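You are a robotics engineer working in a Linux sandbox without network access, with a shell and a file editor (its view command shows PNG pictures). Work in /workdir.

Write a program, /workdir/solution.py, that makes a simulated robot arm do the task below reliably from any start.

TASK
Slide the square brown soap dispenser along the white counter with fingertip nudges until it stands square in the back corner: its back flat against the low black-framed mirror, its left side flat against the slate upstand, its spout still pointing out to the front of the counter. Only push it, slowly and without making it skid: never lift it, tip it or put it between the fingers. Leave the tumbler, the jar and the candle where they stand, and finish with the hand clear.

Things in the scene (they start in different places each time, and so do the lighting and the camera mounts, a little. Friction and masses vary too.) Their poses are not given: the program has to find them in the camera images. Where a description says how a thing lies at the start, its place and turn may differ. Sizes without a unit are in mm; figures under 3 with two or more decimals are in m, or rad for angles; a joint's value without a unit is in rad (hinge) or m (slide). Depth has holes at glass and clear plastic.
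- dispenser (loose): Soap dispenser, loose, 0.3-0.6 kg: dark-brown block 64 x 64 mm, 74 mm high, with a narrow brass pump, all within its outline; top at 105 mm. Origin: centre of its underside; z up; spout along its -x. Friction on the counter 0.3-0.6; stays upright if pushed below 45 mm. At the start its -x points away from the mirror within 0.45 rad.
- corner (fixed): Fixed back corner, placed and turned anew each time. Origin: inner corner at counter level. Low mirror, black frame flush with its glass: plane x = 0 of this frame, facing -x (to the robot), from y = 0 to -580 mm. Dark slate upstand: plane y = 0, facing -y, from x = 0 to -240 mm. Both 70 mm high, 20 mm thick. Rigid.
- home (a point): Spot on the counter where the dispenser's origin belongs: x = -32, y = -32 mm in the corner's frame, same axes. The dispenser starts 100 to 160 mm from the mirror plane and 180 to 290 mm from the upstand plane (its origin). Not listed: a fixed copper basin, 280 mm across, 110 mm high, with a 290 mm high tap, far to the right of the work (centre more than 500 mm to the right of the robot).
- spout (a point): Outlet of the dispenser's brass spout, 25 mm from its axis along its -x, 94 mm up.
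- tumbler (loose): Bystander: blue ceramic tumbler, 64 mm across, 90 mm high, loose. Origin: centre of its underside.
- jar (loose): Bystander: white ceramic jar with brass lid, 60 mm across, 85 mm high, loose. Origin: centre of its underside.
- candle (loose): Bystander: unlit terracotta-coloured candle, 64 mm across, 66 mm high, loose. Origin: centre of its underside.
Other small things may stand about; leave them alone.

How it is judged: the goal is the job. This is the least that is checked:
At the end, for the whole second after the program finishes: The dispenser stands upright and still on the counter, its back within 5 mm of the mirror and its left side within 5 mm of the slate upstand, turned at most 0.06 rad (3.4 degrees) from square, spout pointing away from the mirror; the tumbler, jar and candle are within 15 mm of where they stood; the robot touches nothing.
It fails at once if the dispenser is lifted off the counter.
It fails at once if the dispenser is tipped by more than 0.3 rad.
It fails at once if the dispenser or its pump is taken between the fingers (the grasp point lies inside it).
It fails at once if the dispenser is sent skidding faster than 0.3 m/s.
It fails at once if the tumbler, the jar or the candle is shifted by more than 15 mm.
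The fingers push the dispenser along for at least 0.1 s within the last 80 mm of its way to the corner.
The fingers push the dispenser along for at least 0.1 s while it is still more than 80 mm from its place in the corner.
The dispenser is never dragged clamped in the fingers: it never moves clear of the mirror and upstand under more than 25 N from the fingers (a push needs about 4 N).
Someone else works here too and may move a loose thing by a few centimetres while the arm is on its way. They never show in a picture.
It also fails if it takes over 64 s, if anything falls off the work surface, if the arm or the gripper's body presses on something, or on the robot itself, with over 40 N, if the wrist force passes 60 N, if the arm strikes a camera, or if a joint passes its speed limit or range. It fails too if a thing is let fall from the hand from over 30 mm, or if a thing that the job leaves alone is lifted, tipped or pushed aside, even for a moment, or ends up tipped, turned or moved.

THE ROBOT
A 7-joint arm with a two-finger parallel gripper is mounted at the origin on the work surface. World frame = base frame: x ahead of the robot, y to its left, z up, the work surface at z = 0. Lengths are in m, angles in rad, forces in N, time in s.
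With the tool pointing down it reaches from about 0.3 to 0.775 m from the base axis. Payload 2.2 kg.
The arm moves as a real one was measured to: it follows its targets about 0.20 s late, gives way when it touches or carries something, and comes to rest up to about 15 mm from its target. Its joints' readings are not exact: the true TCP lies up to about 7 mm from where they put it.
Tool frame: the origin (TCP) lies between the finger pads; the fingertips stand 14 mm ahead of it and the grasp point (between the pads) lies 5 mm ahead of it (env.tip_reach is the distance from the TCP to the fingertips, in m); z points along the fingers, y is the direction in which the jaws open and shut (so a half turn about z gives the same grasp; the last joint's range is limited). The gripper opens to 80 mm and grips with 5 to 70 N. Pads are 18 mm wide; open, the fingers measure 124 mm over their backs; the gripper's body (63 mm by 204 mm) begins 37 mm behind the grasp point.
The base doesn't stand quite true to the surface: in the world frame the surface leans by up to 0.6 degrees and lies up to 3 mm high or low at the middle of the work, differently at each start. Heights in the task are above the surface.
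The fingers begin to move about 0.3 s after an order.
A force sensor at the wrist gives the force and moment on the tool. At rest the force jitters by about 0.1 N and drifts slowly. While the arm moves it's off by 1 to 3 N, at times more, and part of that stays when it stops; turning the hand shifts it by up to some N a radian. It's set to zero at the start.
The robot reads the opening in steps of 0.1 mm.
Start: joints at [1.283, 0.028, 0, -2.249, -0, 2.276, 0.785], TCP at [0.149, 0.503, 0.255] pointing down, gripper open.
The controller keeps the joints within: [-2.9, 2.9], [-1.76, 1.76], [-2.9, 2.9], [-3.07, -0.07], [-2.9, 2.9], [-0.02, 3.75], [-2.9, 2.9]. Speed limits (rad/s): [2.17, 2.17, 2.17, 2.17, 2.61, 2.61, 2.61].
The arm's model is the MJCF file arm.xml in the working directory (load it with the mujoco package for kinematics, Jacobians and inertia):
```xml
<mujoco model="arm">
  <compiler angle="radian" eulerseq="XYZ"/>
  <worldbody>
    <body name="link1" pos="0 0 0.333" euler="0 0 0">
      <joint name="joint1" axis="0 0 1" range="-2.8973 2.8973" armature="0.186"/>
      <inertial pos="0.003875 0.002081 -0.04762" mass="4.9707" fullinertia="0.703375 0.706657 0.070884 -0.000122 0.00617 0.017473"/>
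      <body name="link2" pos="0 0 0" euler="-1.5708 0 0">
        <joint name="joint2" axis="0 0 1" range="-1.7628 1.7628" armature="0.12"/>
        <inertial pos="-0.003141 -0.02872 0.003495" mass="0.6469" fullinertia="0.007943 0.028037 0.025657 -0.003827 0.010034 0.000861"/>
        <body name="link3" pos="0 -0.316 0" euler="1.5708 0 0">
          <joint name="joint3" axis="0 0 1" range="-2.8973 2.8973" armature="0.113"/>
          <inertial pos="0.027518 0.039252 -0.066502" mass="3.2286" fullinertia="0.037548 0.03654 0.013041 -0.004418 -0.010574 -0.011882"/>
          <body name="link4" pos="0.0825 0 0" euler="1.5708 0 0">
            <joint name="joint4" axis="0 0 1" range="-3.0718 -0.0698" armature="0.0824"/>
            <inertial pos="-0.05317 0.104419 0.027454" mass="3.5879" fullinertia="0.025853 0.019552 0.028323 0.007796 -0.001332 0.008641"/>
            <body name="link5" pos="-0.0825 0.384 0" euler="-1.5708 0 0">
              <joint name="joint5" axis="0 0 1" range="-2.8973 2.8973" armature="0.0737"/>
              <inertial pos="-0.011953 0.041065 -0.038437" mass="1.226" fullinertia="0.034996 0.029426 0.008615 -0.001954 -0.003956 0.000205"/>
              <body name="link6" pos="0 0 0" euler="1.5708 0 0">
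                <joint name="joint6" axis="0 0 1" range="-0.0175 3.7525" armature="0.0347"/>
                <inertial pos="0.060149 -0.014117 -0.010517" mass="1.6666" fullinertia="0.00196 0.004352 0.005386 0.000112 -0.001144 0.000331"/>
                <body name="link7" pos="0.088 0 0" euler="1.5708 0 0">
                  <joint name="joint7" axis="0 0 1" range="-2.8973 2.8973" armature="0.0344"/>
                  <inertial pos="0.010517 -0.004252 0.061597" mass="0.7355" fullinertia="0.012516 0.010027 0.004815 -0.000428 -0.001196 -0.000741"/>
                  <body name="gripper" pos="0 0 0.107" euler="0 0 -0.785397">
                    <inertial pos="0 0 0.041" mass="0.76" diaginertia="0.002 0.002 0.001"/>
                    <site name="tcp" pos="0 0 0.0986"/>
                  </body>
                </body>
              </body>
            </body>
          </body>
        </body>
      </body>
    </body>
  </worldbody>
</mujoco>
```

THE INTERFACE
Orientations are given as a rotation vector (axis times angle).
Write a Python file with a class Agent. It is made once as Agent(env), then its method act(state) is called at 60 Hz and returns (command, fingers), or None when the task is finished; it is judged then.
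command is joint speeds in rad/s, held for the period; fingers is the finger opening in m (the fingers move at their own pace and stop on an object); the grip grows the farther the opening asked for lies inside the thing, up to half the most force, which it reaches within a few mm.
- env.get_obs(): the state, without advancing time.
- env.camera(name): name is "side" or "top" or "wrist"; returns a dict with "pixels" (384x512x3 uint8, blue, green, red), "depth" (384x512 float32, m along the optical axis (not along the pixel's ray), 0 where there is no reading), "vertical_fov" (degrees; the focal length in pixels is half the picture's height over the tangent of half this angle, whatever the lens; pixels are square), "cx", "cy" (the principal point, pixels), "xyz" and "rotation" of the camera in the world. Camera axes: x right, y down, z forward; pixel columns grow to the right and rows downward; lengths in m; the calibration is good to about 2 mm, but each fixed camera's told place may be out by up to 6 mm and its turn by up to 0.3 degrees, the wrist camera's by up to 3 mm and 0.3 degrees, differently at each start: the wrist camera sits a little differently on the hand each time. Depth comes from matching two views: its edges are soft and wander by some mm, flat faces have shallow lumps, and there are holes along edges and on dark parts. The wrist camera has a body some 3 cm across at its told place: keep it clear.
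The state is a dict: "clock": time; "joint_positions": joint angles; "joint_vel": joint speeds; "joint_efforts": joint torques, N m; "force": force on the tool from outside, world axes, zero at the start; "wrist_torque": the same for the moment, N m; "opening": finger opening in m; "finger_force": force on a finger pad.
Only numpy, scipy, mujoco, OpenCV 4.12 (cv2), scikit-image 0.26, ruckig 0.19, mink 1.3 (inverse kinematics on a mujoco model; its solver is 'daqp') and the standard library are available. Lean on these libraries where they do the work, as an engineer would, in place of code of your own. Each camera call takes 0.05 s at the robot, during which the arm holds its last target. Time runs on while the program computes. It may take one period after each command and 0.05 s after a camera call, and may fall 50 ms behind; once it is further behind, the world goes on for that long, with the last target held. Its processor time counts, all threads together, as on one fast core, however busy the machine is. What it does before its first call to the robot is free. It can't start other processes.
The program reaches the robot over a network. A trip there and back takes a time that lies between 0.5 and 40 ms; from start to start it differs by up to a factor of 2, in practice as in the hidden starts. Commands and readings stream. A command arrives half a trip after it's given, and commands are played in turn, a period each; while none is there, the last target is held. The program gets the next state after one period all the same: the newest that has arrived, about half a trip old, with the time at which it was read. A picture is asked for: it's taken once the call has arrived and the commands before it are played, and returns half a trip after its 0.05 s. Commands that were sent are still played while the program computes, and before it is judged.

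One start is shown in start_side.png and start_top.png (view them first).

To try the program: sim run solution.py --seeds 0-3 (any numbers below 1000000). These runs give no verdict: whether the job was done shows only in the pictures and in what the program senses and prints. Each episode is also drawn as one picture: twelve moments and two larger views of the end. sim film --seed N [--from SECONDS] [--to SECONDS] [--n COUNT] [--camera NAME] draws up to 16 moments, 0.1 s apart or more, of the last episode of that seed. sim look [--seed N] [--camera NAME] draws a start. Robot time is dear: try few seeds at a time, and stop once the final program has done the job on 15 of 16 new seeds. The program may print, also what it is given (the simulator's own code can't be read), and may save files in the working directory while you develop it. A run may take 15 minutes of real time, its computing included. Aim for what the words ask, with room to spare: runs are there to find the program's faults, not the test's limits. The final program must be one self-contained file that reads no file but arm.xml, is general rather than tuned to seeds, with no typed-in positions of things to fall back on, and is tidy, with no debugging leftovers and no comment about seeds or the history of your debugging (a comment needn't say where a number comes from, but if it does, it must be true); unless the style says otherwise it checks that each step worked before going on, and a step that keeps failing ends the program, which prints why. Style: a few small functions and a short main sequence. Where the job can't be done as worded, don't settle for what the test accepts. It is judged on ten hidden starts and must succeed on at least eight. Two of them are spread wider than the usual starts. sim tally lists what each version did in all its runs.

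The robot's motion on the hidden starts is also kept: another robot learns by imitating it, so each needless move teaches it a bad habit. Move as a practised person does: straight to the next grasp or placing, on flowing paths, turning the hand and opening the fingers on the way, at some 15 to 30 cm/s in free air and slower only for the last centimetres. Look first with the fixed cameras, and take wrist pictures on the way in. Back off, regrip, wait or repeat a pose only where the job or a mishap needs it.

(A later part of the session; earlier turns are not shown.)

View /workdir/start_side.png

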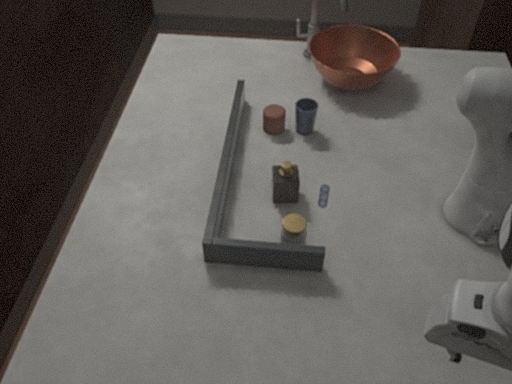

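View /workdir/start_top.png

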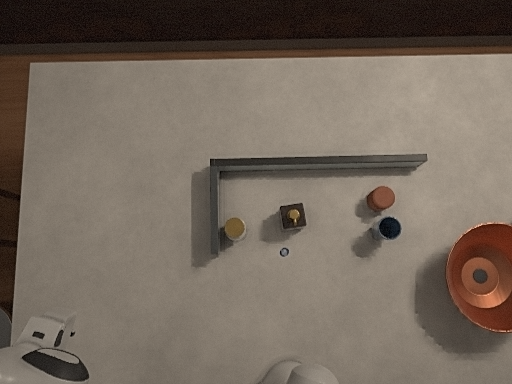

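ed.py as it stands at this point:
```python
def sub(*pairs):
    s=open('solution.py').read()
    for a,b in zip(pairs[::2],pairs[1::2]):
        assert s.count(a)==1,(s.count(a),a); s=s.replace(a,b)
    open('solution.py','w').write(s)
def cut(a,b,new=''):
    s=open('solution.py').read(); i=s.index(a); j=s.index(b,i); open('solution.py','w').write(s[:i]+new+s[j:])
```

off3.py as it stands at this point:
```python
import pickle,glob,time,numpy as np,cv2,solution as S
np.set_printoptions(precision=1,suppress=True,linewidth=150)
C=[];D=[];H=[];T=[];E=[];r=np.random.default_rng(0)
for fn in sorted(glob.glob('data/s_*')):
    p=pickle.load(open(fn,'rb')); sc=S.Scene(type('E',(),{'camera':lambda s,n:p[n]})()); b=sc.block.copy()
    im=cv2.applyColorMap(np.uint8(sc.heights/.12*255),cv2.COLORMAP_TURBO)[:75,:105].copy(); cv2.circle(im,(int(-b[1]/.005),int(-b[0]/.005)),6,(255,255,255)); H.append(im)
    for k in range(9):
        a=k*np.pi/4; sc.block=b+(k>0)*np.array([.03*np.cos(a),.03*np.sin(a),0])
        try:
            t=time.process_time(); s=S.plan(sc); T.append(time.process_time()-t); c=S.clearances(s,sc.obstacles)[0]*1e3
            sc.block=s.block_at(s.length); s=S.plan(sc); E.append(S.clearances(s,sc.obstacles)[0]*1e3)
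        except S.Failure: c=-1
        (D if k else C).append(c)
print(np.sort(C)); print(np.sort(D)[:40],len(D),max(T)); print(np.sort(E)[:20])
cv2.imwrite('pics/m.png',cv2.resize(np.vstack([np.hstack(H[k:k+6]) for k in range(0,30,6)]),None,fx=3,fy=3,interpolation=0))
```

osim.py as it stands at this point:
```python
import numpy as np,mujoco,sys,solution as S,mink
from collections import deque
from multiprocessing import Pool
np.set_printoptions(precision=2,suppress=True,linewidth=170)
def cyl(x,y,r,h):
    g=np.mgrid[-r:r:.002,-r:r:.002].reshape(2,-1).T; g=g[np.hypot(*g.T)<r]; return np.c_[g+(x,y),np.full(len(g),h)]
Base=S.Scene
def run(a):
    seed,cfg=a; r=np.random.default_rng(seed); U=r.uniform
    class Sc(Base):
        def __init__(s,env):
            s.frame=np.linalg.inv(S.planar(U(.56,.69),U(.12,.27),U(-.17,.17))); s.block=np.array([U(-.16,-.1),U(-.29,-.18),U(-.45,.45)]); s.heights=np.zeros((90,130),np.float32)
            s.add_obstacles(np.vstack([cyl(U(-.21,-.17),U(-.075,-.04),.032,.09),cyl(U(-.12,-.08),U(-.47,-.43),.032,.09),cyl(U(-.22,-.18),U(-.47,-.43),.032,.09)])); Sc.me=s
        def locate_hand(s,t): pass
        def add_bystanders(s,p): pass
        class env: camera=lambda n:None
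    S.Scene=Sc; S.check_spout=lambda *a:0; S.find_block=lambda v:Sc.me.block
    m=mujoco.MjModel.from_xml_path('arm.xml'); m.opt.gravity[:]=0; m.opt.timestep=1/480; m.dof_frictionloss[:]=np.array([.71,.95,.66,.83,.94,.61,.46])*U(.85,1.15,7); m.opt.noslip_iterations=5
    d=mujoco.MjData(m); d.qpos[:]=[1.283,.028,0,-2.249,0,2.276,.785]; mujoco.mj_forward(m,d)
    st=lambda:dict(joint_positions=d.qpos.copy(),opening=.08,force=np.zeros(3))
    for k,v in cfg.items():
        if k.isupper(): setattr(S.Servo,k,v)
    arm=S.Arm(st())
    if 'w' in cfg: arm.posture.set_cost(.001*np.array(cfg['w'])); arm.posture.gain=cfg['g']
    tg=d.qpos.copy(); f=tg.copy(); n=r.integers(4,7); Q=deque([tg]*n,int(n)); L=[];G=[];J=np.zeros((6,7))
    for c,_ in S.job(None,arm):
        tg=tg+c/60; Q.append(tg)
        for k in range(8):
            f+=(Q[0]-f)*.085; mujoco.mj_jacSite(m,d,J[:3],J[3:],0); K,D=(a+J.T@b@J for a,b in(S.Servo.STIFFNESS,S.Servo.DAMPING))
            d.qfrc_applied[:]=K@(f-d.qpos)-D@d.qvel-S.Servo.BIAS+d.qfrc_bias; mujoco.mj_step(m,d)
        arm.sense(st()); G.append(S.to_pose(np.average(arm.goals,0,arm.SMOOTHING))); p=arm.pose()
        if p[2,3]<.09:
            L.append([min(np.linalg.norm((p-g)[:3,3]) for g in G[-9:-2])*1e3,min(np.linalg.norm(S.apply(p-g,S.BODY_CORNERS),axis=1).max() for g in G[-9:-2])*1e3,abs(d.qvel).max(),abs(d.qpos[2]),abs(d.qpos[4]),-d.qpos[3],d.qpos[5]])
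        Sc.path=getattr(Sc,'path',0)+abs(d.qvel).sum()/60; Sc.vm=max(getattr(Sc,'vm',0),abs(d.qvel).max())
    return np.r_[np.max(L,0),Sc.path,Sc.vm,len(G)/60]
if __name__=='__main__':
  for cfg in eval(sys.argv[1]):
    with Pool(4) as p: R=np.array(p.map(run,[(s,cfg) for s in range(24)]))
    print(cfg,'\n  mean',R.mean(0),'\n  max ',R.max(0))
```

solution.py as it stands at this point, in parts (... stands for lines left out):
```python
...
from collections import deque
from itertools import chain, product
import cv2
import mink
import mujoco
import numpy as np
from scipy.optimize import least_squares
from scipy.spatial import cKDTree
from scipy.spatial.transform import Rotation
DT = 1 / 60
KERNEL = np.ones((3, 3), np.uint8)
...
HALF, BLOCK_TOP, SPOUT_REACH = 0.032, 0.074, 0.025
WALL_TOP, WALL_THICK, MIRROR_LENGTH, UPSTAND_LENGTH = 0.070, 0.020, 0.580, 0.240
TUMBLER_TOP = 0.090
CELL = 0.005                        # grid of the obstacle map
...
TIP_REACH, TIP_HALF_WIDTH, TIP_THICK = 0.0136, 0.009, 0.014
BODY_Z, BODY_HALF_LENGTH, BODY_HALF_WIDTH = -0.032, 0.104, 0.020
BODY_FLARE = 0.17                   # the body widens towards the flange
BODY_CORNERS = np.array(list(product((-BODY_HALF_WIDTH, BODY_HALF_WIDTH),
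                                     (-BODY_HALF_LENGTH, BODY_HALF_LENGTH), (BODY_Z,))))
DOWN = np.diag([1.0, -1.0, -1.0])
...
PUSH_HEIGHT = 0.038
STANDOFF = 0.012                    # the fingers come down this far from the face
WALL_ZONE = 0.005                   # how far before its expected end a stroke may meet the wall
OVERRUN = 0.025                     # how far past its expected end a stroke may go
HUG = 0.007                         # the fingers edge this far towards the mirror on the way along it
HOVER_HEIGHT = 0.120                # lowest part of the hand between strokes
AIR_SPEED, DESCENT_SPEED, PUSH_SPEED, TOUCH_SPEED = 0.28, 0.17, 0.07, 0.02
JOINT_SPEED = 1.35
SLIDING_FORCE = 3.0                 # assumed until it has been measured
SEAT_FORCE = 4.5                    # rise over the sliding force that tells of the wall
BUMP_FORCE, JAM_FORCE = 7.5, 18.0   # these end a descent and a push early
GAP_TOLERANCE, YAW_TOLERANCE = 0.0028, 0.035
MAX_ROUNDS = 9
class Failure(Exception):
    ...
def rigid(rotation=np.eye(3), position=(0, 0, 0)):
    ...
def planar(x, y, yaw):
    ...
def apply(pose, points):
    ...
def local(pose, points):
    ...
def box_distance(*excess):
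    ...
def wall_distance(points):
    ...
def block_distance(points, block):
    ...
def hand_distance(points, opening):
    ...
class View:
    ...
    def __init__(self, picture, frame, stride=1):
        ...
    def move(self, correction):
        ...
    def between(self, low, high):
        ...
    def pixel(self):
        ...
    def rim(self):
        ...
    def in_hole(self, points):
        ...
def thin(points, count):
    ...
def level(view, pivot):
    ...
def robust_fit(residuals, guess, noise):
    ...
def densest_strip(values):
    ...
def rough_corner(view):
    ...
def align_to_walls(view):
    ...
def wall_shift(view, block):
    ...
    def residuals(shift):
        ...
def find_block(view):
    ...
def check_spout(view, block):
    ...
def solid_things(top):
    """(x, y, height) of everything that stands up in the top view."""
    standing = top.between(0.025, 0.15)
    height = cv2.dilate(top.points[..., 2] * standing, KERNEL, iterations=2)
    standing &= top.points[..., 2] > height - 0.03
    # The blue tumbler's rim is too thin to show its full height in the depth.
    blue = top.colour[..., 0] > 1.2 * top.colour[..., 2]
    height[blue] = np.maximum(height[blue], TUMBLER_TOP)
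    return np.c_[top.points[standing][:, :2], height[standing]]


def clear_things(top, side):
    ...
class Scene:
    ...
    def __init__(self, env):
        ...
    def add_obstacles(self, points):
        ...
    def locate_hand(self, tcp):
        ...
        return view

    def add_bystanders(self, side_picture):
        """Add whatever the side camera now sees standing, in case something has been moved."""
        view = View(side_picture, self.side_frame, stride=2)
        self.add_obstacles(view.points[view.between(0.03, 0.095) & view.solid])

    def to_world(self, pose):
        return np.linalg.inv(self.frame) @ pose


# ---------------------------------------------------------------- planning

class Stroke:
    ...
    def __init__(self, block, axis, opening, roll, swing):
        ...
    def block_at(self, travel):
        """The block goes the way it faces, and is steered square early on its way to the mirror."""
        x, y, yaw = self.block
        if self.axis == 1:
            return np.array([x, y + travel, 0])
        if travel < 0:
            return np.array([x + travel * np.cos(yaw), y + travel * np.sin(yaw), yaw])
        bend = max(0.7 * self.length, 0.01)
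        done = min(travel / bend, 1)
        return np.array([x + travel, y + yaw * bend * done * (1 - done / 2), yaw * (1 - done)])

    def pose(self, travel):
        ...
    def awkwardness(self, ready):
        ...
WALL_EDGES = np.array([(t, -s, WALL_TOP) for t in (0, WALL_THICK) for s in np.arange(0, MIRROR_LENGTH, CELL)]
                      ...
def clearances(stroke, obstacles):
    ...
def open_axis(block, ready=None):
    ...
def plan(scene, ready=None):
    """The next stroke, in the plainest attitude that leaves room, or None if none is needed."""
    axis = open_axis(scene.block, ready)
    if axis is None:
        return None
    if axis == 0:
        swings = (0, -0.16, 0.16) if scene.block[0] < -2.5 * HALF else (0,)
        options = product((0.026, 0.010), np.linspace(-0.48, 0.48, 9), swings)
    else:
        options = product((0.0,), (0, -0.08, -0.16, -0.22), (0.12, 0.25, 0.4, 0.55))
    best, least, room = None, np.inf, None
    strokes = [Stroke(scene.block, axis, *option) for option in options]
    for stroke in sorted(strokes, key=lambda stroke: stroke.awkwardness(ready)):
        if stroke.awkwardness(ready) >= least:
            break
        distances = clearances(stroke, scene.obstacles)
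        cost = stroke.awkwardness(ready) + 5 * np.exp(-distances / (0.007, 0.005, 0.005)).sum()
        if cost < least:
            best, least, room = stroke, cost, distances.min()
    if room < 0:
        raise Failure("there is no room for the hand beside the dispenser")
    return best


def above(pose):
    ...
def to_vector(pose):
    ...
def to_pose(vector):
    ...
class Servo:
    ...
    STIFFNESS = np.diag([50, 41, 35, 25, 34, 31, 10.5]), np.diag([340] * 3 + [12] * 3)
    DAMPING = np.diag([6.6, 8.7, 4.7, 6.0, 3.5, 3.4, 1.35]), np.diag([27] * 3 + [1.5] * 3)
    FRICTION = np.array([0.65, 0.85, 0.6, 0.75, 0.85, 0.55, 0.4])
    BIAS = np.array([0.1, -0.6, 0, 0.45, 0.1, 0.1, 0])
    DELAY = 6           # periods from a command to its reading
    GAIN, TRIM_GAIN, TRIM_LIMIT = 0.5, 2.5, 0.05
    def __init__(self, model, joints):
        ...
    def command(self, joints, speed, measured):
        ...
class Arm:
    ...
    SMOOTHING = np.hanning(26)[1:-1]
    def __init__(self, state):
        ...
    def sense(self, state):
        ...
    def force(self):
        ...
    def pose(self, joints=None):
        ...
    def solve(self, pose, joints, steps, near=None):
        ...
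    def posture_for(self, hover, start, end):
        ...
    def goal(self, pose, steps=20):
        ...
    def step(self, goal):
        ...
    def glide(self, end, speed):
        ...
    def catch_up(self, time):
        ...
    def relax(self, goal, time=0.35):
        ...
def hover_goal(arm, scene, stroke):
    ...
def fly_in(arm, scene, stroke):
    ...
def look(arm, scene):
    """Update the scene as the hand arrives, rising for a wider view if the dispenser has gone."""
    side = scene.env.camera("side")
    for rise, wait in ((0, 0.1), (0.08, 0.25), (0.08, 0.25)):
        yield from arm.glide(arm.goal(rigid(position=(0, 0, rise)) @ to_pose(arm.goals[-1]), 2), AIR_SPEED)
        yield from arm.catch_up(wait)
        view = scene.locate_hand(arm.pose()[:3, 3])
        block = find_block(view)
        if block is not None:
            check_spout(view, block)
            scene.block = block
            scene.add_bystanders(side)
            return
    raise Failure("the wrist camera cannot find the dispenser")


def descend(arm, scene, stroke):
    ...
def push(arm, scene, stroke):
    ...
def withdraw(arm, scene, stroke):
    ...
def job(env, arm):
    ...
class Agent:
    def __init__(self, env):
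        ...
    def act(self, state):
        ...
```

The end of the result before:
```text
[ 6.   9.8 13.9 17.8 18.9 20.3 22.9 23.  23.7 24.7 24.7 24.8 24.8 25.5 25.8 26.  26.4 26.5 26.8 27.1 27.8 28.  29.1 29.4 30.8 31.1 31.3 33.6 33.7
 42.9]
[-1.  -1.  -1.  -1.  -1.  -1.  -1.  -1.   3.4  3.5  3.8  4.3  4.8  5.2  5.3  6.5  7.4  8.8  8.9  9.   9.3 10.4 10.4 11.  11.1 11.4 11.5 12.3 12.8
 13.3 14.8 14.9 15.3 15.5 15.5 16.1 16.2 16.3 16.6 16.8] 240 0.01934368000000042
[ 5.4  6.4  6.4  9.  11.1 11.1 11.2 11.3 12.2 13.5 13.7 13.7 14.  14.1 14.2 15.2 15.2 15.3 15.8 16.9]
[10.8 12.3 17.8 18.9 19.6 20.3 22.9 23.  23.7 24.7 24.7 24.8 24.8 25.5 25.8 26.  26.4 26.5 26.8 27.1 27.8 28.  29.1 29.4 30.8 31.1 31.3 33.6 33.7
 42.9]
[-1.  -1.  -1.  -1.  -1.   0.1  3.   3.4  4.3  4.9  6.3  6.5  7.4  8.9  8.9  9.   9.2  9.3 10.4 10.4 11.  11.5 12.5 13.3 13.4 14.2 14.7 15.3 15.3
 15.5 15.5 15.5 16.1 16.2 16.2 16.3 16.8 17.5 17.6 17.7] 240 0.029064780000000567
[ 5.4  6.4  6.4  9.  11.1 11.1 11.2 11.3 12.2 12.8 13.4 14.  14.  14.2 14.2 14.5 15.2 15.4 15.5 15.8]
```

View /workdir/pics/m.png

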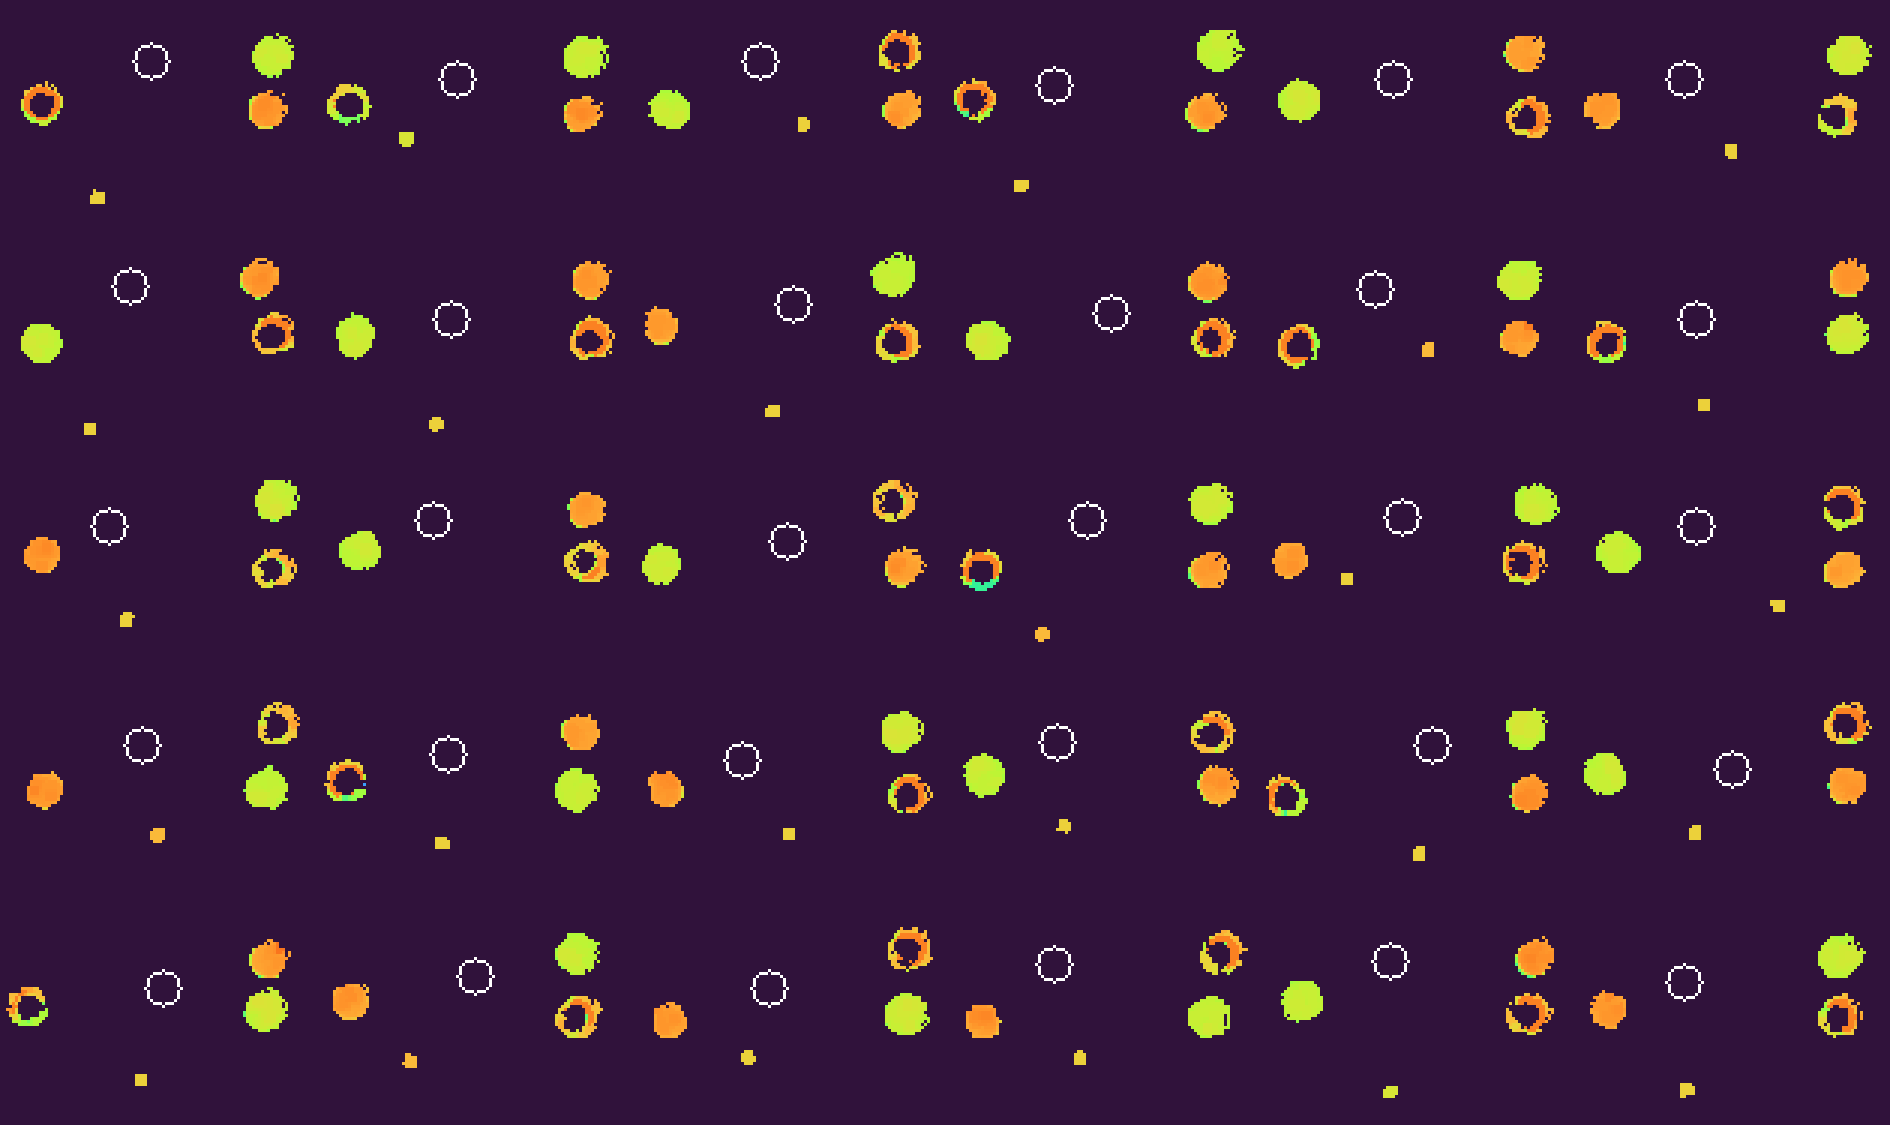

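```bash
cd /workdir; python - <<'E'
from ed import *
sub('''    blue = top.colour[..., 0] > 1.2 * top.colour[..., 2]
''','''    colour = cv2.blur(top.colour, (3, 3)) + 5.0
    blueness = colour[..., 0] / colour[..., 2]
    blue = standing & (blueness > 1.4 * np.median(blueness[top.between(-0.01, 0.01)]))
    blue = cv2.dilate(np.uint8(blue), KERNEL, iterations=6) > 0
''')
E
export OPENBLAS_NUM_THREADS=1; python off3.py
sed -i 's/U(.56,.69),U(.12,.27),U(-.17,.17)/U(.53,.73),U(.08,.34),U(-.22,.22)/; s/U(-.45,.45)/U(-.55,.55)/; s/range(24)/range(60)/' osim.py; sed -i "s/    print(cfg,/    print(R[np.argsort(-R[:,1])[:6]]); print(cfg,/" osim.py; python osim.py "[{}]"
cat solution.py tail.py > dev.py; sim run dev.py --seeds 11-12
cat solution.py - tail.py > dev2.py <<'E'
_si=Scene.__init__
def _init(s,env):
    _si(s,env); s.block=s.block+(-.025,.028,.2)
Scene.__init__=_init
_p0=push; _n0=[0]
def push(arm,scene,stroke):
    global HUG
    _n0[0]+=1; HUG=-.008 if _n0[0]==2 else .007
    yield from _p0(arm,scene,stroke)
    HUG=.007
E
sim run dev2.py --seeds 38
```

View /workdir/pics/m.png

```text
[ 7.4 12.3 17.8 18.9 19.6 20.3 21.1 23.  23.7 24.7 24.7 25.1 25.5 25.8 26.  26.4 26.4 26.5 26.8 27.2 27.8 28.  29.1 29.4 30.8 31.1 31.3 32.7 33.7
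 42.9]
[-1.  -1.  -1.  -1.  -1.   0.1  1.5  3.   3.4  4.3  4.9  6.5  7.4  7.4  8.9  8.9  9.   9.2 10.4 10.4 11.  11.5 12.5 13.3 13.4 14.2 14.7 14.8 15.3
 15.3 15.5 15.5 15.5 16.  16.1 16.2 16.3 16.7 16.8 17.5] 240 0.028675140000000043
[ 5.4  6.4  6.4  7.1 11.1 11.1 11.2 11.3 12.2 13.4 13.5 14.  14.  14.2 14.6 14.9 15.2 15.5 16.2 16.8]
[[30.49 34.33  1.54  0.65  1.47  2.99  3.62 21.19  1.54 16.18]
 [10.26 11.68  0.91  0.53  1.86  2.69  3.13 17.43  1.74 14.6 ]
 [ 9.93 11.53  0.53  0.48  1.39  2.44  3.   15.9   1.73 15.12]
 [ 7.04 10.82  1.61  0.57  0.46  2.99  3.57 16.52  1.61 16.7 ]
 [ 8.37  9.99  0.82  0.62  1.75  2.71  3.14 17.15  1.72 14.65]
 [ 5.36  8.82  0.81  0.51  2.82  2.78  3.68 22.37  1.75 17.  ]]
{} 
  mean [ 4.06  4.72  0.73  0.44  1.07  2.59  3.22 16.2   1.59 16.03] 
  max  [30.49 34.33  1.61  0.99  2.83  2.99  3.68 22.41  1.79 17.42]
seed 11: ran (16.57 s, 0.07 s of it while the program computed)
  peaks (forces smoothed over 0.04 s; joint_speed as a share of its limit): {'wrist_N': 12.59, 'joint_speed': 0.86}
  printed:
    0.00 seen [-104.9 -218.1   21.8] frame [-555.6 -317.6    1.6]
    0.00  plan [-104.9 -218.1   21.8] ax 0 op 0.026 roll -0.24 swing 0.16 [12.3 66.5 44.8]
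    2.50 seen [-103.3 -221.7   22.6] frame [-565.  -321.1    2. ]
    2.50  plan [-103.3 -221.7   22.6] ax 0 op 0.026 roll -0.24 swing 0.00 [12.9 66.5 44.8]
    6.69  plan [ -32.  -221.1    0. ] ax 1 op 0.000 roll -0.22 swing 0.40 [24.  15.4 39.1]
    8.89 seen [ -33.4 -229.9    6.4] frame [-567.6 -321.1    2.1]
    8.89  plan [ -33.4 -229.9    6.4] ax 1 op 0.000 roll -0.22 swing 0.40 [23.2 15.8 39.1]
    14.78 seen [-33.7 -30.4   4.4] frame [-568.7 -314.7    1.3]
    Done: the dispenser stands square in the corner.
    data/r_310150.pkl
seed 12: ran (15.45 s, 0.07 s of it while the program computed)
  peaks (forces smoothed over 0.04 s; joint_speed as a share of its limit): {'wrist_N': 12.14, 'joint_speed': 0.71}
  printed:
    0.00 seen [-107.3 -193.7   91.1] frame [-562.7 -302.8    2.4]
    0.00  plan [-107.3 -193.7   91.1] ax 0 op 0.026 roll 0.00 swing 0.16 [ 7.4 68.1 73.4]
    2.28 seen [-106.9 -198.4   40.2] frame [-569.2 -306.2   -2.9]
    2.28  plan [-106.9 -198.4   40.2] ax 0 op 0.026 roll 0.00 swing 0.16 [ 7.6 68.1 73.4]
    6.27  plan [ -32.  -193.2    0. ] ax 1 op 0.000 roll -0.22 swing 0.40 [27.  15.4 39.1]
    8.40 seen [ -33.  -189.8   12.7] frame [-559.3 -306.2   -1.2]
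    8.40  plan [ -33.  -189.8   12.7] ax 1 op 0.000 roll -0.22 swing 0.40 [25.5 15.7 39.1]
    13.67 seen [-33.5 -30.   13.5] frame [-560.2 -298.4   -0.3]
    Done: the dispenser stands square in the corner.
    data/r_319549.pkl
seed 11 drawn, picture: /workdir/pics/film_42_11.png
seed 12 drawn, picture: /workdir/pics/film_42_12.png
2 run
seed 38: ran (21.37 s, 0.06 s of it while the program computed)
  peaks (forces smoothed over 0.04 s; joint_speed as a share of its limit): {'wrist_N': 14.18, 'joint_speed': 0.73}
  printed:
    0.00 seen [-133.1 -236.  -401.4] frame [-589.3 -134.2    2.5]
    0.00  plan [-158.1 -208.  -201.4] ax 0 op 0.026 roll 0.36 swing 0.16 [17.7 66.5 30.2]
    2.69 seen [-135.9 -235.4 -389.1] frame [-590.8 -123.6    2.2]
    2.69  plan [-135.9 -235.4 -389.1] ax 0 op 0.026 roll 0.36 swing 0.00 [26.2 66.5 30.2]
    7.34  plan [ -32.  -249.5   -0. ] ax 1 op 0.000 roll -0.22 swing 0.40 [28.3 15.4 39.1]
    8.80 seen [ -33.3 -250.9   -6.3] frame [-591.8 -123.6    0.8]
    8.80  plan [ -33.3 -250.9   -6.3] ax 1 op 0.000 roll -0.22 swing 0.40 [27.8 15.8 39.1]
    15.28 seen [ -38.   -35.6 -153.3] frame [-593.8 -125.5    0.8]
    15.28  plan [ -38.   -35.6 -153.3] ax 0 op 0.010 roll 0.36 swing 0.00 [ 4.2  7.7 30.2]
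    16.81 seen [ -36.6  -36.1 -165.2] frame [-591.3 -123.9    1.7]
    16.81  plan [ -36.6  -36.1 -165.2] ax 0 op 0.010 roll 0.36 swing 0.00 [ 5.   7.1 30.2]
    19.62  plan [-32.  -36.7 -89.2] ax 0 op 0.026 roll 0.48 swing 0.00 [ 5.6 11.9 15.6]
    19.88 seen [-31.8 -38.5  -8.2] frame [-590.7 -123.7    2.2]
    Stopped: there is no room for the hand beside the dispenser.
    data/r_309769.pkl
seed 38 drawn, picture: /workdir/pics/film_43_38.png
1 run
```

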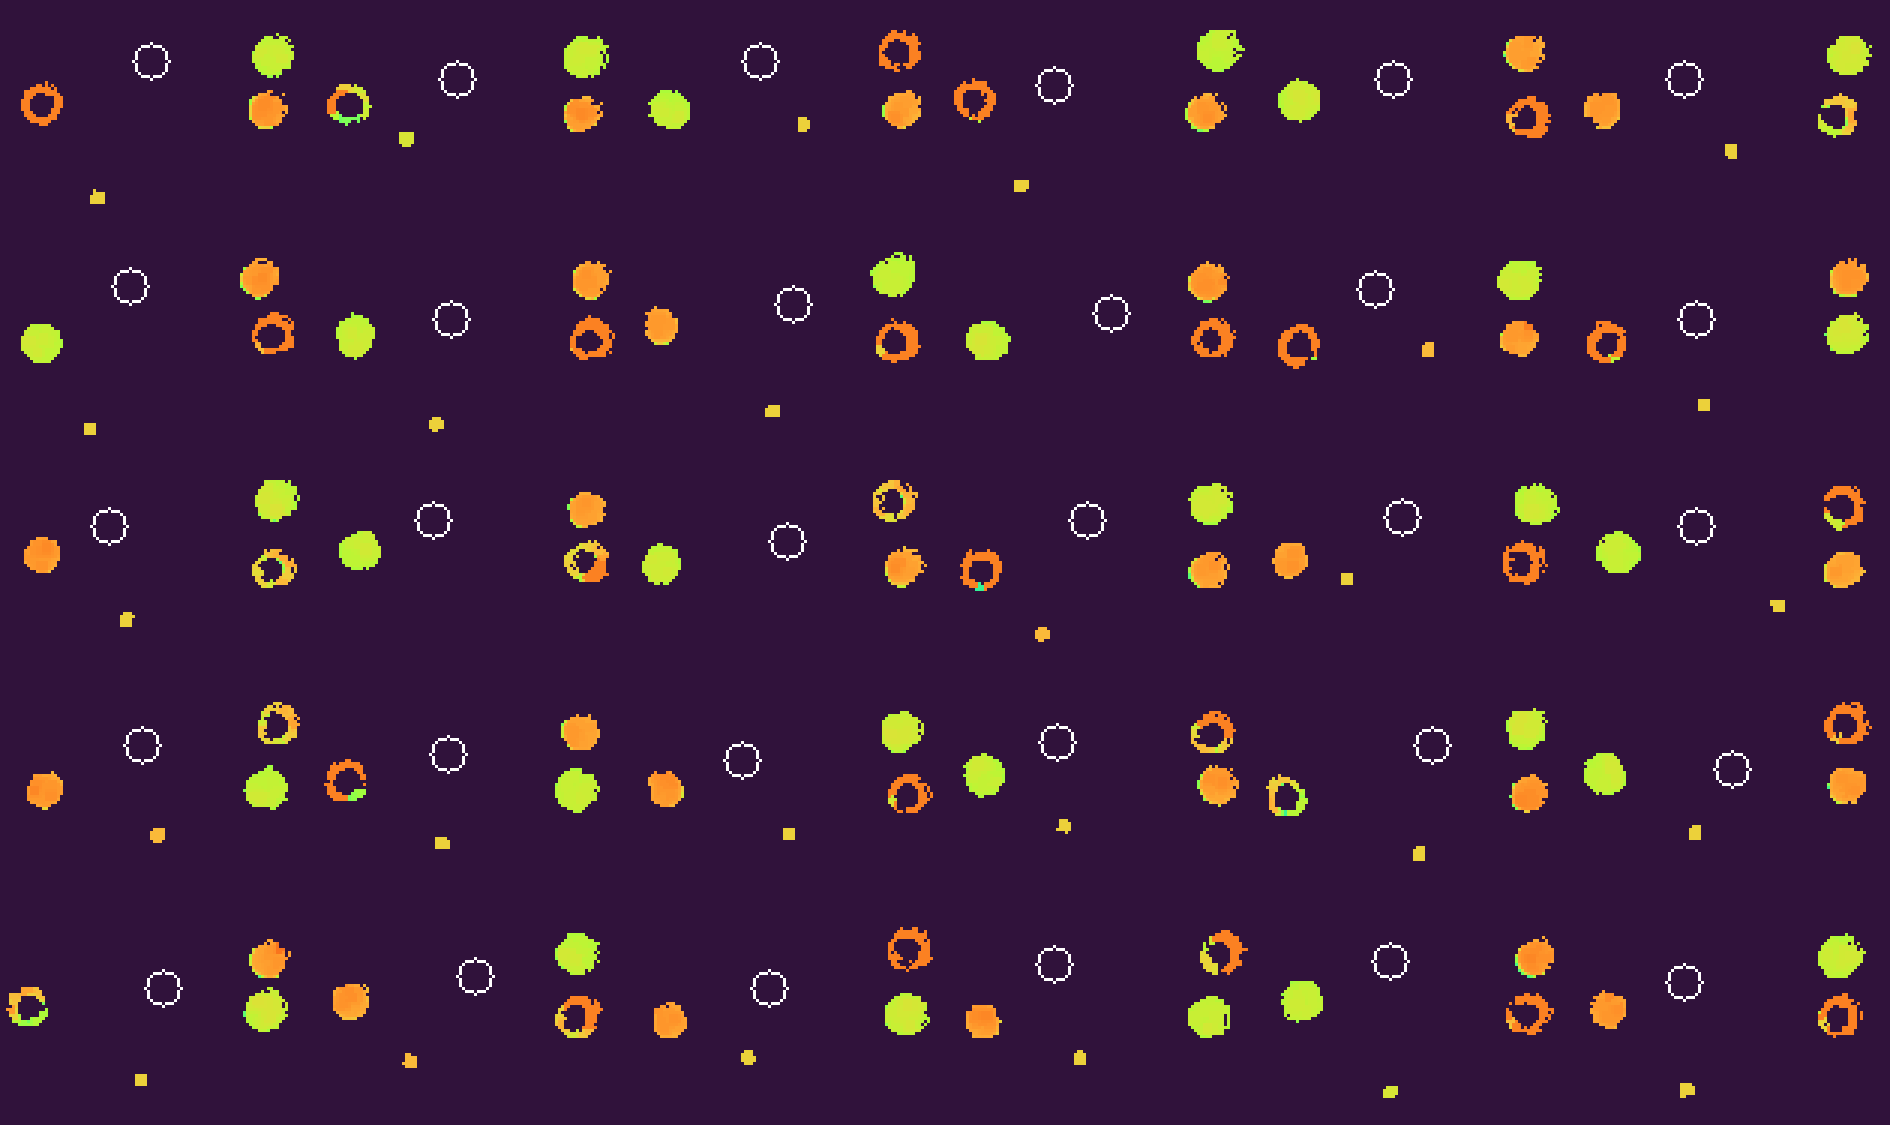

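```bash
cd /workdir; python - <<'E'
from ed import *
cut("    # The blue tumbler","    return np.c_[top.points[standing]","""    # The tumbler's rim is too thin to show its full height, so nothing tall counts as lower than it.
    height[(height > TUMBLER_TOP / 2) & (height < TUMBLER_TOP)] = TUMBLER_TOP
""")
cut("    def add_bystanders","    def to_world",'''    def add_bystanders(self, side_picture, hand):
        """Add what the side camera sees standing, but for the hand, in case something was moved."""
        view = View(side_picture, self.side_frame, stride=2)
        points = view.points[view.between(0.03, 0.095) & view.solid]
        self.add_obstacles(points[hand_distance(local(self.frame @ hand, points), 0) > 0.035])

''')
sub('side = scene.env.camera("side")','side, hand = scene.env.camera("side"), arm.pose()','add_bystanders(side)','add_bystanders(side, hand)',
'''        swings = (0, -0.16, 0.16) if scene.block[0] < -2.5 * HALF else (0,)
''','''        # Close to the mirror there is no way left to steer in, so the hand comes square to it.
        swings = (0, -0.16, 0.16) if scene.block[0] < -1.5 * HALF else (-np.clip(scene.block[2], -0.2, 0.2),)
''','bend = max(0.7 * self.length, 0.01)','bend = 0.7 * self.length')
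E
sed -i 's/add_bystanders(s,p)/add_bystanders(s,p,h)/' osim.py
export OPENBLAS_NUM_THREADS=1; python off3.py
python - <<'E'
import pickle,numpy as np
np.set_printoptions(precision=2,suppress=True,linewidth=170)
pics,log=pickle.load(open('data/r_310150.pkl','rb'))
for l in log[:520:8]:
  if l[1] not in('push',): print(round(l[0]['clock'],2),l[1],l[0]['joint_positions'],l[0]['joint_vel'])
E
python - <<'E'
s=open('osim.py').read()
s=s.replace("        Sc.path=","            if L[-1][0]>7 and len(G)%8==0: print(seed,len(G),p[:3,3],(p-G[-6])[:3,3]*1e3,(arm.pose(arm.wanted)-G[-1])[:3,3]*1e3,d.qpos)\n        Sc.path=")
open('osim.py','w').write(s)
E
python osim.py "[{}]"
```

```text
[ 7.4 10.2 17.8 19.  20.3 20.5 21.1 23.5 23.7 23.8 23.9 24.9 25.1 25.2 25.3 25.9 26.4 26.6 26.8 26.8 27.  27.2 27.3 28.  29.4 29.4 29.5 32.7 33.3
 34.5]
[-1.  -1.  -1.  -1.  -1.  -1.  -1.  -1.   1.5  2.   3.1  3.4  4.2  4.3  4.5  4.6  4.9  7.4  7.4  9.   9.4  9.4 10.4 10.4 11.  11.1 11.5 11.9 12.4
 12.5 13.2 13.4 13.4 13.5 13.8 13.9 14.2 14.6 14.9 14.9] 240 0.0357661199999999
[ 1.   2.1  3.8  5.6  6.2  6.2  6.2  7.5  7.7  8.4  8.6  8.6  9.1  9.6  9.6  9.9 10.8 10.8 13.  13.8]
0.0 fly_in [ 1.28  0.03  0.   -2.25  0.    2.28  0.79] [-0. -0. -0. -0.  0. -0. -0.]
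0.32 fly_in [ 1.28  0.03  0.   -2.25 -0.    2.28  0.79] [ 0.  0. -0. -0.  0.  0. -0.]
0.45 fly_in [ 1.28  0.02 -0.01 -2.26  0.    2.29  0.79] [ 0.04 -0.16 -0.27 -0.29 -0.    0.21  0.08]
0.58 fly_in [ 1.29 -0.02 -0.07 -2.33 -0.    2.33  0.8 ] [ 0.09 -0.36 -0.58 -0.61 -0.03  0.39  0.1 ]
0.72 fly_in [ 1.3  -0.07 -0.15 -2.41 -0.02  2.38  0.82] [ 0.07 -0.33 -0.56 -0.53 -0.17  0.34  0.18]
0.85 fly_in [ 1.31 -0.1  -0.23 -2.47 -0.04  2.42  0.85] [ 0.07 -0.26 -0.58 -0.44 -0.22  0.34  0.22]
0.98 fly_in [ 1.32 -0.13 -0.31 -2.53 -0.07  2.47  0.88] [ 0.03 -0.2  -0.62 -0.38 -0.26  0.34  0.2 ]
1.12 fly_in [ 1.32 -0.16 -0.39 -2.57 -0.11  2.51  0.9 ] [-0.   -0.15 -0.64 -0.31 -0.3   0.32  0.19]
1.25 fly_in [ 1.32 -0.17 -0.47 -2.61 -0.15  2.56  0.93] [-0.03 -0.1  -0.62 -0.24 -0.32  0.31  0.2 ]
1.38 fly_in [ 1.32 -0.18 -0.56 -2.64 -0.2   2.6   0.95] [-0.04 -0.04 -0.62 -0.17 -0.31  0.31  0.18]
1.57 move [ 1.31 -0.18 -0.67 -2.66 -0.25  2.65  0.98] [-0.03  0.   -0.45 -0.07 -0.15  0.19  0.04]
1.71 move [ 1.31 -0.18 -0.72 -2.67 -0.27  2.68  1.  ] [-0.01  0.06 -0.38 -0.1  -0.33  0.29  0.35]
1.84 move [ 1.29 -0.17 -0.77 -2.69 -0.34  2.73  1.07] [-0.31  0.08 -0.39 -0.25 -0.72  0.37  0.58]
1.98 move [ 1.24 -0.16 -0.83 -2.72 -0.44  2.77  1.14] [-0.37  0.12 -0.44 -0.2  -0.66  0.3   0.46]
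2.11 move [ 1.21 -0.14 -0.9  -2.74 -0.52  2.81  1.19] [-0.06  0.21 -0.62 -0.09 -0.51  0.28  0.42]
2.3 look [ 1.27 -0.07 -1.08 -2.75 -0.57  2.88  1.25] [ 0.84  0.59 -1.31 -0.02 -0.01  0.48  0.05]
2.43 look [ 1.4   0.02 -1.23 -2.76 -0.52  2.94  1.23] [ 1.26  0.73 -1.18 -0.11  1.06  0.58 -0.56]
2.62 descend [ 1.68  0.17 -1.43 -2.81 -0.21  3.05  1.06] [ 1.14  0.67 -0.61 -0.24  1.54  0.37 -0.75]
2.76 descend [ 1.77  0.24 -1.47 -2.82 -0.06  3.07  0.99] [ 0.32  0.32 -0.1  -0.01  1.17 -0.   -0.67]
2.89 descend [ 1.8   0.28 -1.47 -2.82  0.14  3.07  0.87] [ 0.22  0.35  0.13  0.03  1.75 -0.12 -0.89]
3.02 descend [ 1.8   0.34 -1.4  -2.8   0.38  3.04  0.79] [-0.4   0.62  1.03  0.31  1.79 -0.27 -0.36]
3.16 descend [ 1.68  0.43 -1.21 -2.75  0.58  3.04  0.75] [-1.37  0.43  1.77  0.28  0.65  0.35 -0.15]
3.29 descend [ 1.46  0.46 -0.96 -2.73  0.61  3.11  0.75] [-1.81  0.23  1.83  0.08  0.08  0.69  0.01]
5.83 withdraw [ 1.02  0.64 -0.67 -2.44  0.56  3.09  0.74] [-0.   -0.   -0.    0.01 -0.   -0.02 -0.01]
5.96 withdraw [ 1.02  0.64 -0.67 -2.44  0.56  3.09  0.74] [ 0.01 -0.03 -0.   -0.03 -0.    0.    0.  ]
6.09 withdraw [ 1.02  0.63 -0.67 -2.46  0.57  3.1   0.75] [ 0.08 -0.09  0.   -0.19  0.04  0.12  0.03]
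6.22 withdraw [ 1.03  0.62 -0.67 -2.48  0.57  3.11  0.75] [ 0.02 -0.01 -0.   -0.03  0.    0.   -0.  ]
6.36 withdraw [ 1.04  0.62 -0.68 -2.48  0.57  3.11  0.75] [ 0.19 -0.06 -0.2  -0.05 -0.02 -0.04  0.  ]
6.49 withdraw [ 1.1   0.6  -0.74 -2.49  0.55  3.08  0.76] [ 0.69 -0.26 -0.76 -0.15 -0.2  -0.36  0.11]
6.62 withdraw [ 1.2   0.56 -0.86 -2.51  0.53  3.03  0.77] [ 0.8  -0.31 -0.87 -0.15 -0.22 -0.41  0.1 ]
6.76 move [ 1.31  0.52 -0.97 -2.53  0.49  2.97  0.78] [ 0.8  -0.24 -0.89 -0.12 -0.25 -0.37  0.11]
6.89 move [ 1.41  0.49 -1.09 -2.55  0.46  2.93  0.79] [ 0.65 -0.2  -0.76 -0.09 -0.21 -0.25 -0.04]
7.03 move [ 1.45  0.46 -1.14 -2.56  0.45  2.92  0.72] [-0.09 -0.24 -0.01 -0.08  0.06  0.11 -1.01]
7.16 move [ 1.4   0.43 -1.11 -2.57  0.48  2.96  0.54] [-0.54 -0.28  0.43 -0.08  0.32  0.4  -1.45]
7.29 move [ 1.33  0.39 -1.05 -2.58  0.52  3.01  0.36] [-0.61 -0.3   0.49 -0.03  0.23  0.29 -1.38]
7.42 move [ 1.24  0.35 -0.98 -2.58  0.55  3.04  0.17] [-0.71 -0.31  0.61 -0.01  0.24  0.21 -1.4 ]
7.56 move [ 1.14  0.31 -0.89 -2.58  0.58  3.06 -0.02] [-0.81 -0.27  0.7  -0.    0.27  0.14 -1.44]
7.69 move [ 1.03  0.28 -0.79 -2.58  0.62  3.08 -0.21] [-0.85 -0.22  0.72  0.05  0.31  0.02 -1.47]
7.83 move [ 0.91  0.25 -0.7  -2.57  0.67  3.08 -0.41] [-0.81 -0.15  0.68  0.09  0.37 -0.03 -1.51]
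7.96 move [ 0.81  0.24 -0.61 -2.55  0.72  3.06 -0.61] [-0.74 -0.11  0.61  0.11  0.41 -0.19 -1.53]
8.09 move [ 0.72  0.22 -0.54 -2.54  0.77  3.03 -0.81] [-0.68 -0.08  0.54  0.12  0.4  -0.23 -1.52]
8.22 move [ 0.63  0.21 -0.47 -2.52  0.82  3.   -1.01] [-0.64 -0.05  0.48  0.12  0.34 -0.27 -1.46]
8.36 move [ 0.54  0.21 -0.41 -2.5   0.86  2.96 -1.2 ] [-0.63 -0.03  0.44  0.12  0.24 -0.3  -1.37]
8.49 move [ 0.46  0.21 -0.35 -2.49  0.89  2.92 -1.38] [-0.62 -0.02  0.42  0.12  0.13 -0.32 -1.27]
8.62 move [ 0.38  0.2  -0.29 -2.47  0.9   2.87 -1.54] [-0.61  0.    0.41  0.12  0.03 -0.33 -1.17]
8.82 look [ 0.26  0.2  -0.21 -2.45  0.89  2.81 -1.76] [-0.54 -0.    0.35  0.11 -0.07 -0.29 -0.85]
9.03 descend [ 0.19  0.2  -0.17 -2.43  0.87  2.77 -1.86] [-0.19  0.01  0.15  0.04 -0.09 -0.11 -0.33]
16 176 [0.33 0.06 0.07] [ 1.87 30.3  -3.69] [ 3.44  0.79 -1.76] [-0.24  0.19  0.61 -2.99  0.62  3.45  0.37]
16 192 [0.33 0.02 0.05] [  0.86 -10.16  -1.29] [ 0.  0. -0.] [-0.46  0.36  0.63 -2.99  0.5   3.62  0.37]
18 584 [ 0.56 -0.11  0.06] [ 1.8   9.56 -0.34] [ 0. -0. -0.] [-0.7   0.56  0.46 -2.2   0.44  2.81 -2.04]
[[30.49 34.33  1.54  0.65  1.47  2.99  3.62 21.19  1.54 16.18]
 [10.26 11.68  0.91  0.53  1.86  2.69  3.13 17.43  1.74 14.6 ]
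 [ 9.93 11.53  0.53  0.48  1.39  2.44  3.   15.9   1.73 15.12]
 [ 7.04 10.82  1.61  0.57  0.46  2.99  3.57 16.52  1.61 16.7 ]
 [ 8.37  9.99  0.82  0.62  1.75  2.71  3.14 17.15  1.72 14.65]
 [ 5.36  8.82  0.81  0.51  2.82  2.78  3.68 22.37  1.75 17.  ]]
{} 
  mean [ 4.06  4.72  0.73  0.44  1.07  2.59  3.22 16.2   1.59 16.03] 
  max  [30.49 34.33  1.61  0.99  2.83  2.99  3.68 22.41  1.79 17.42]
```

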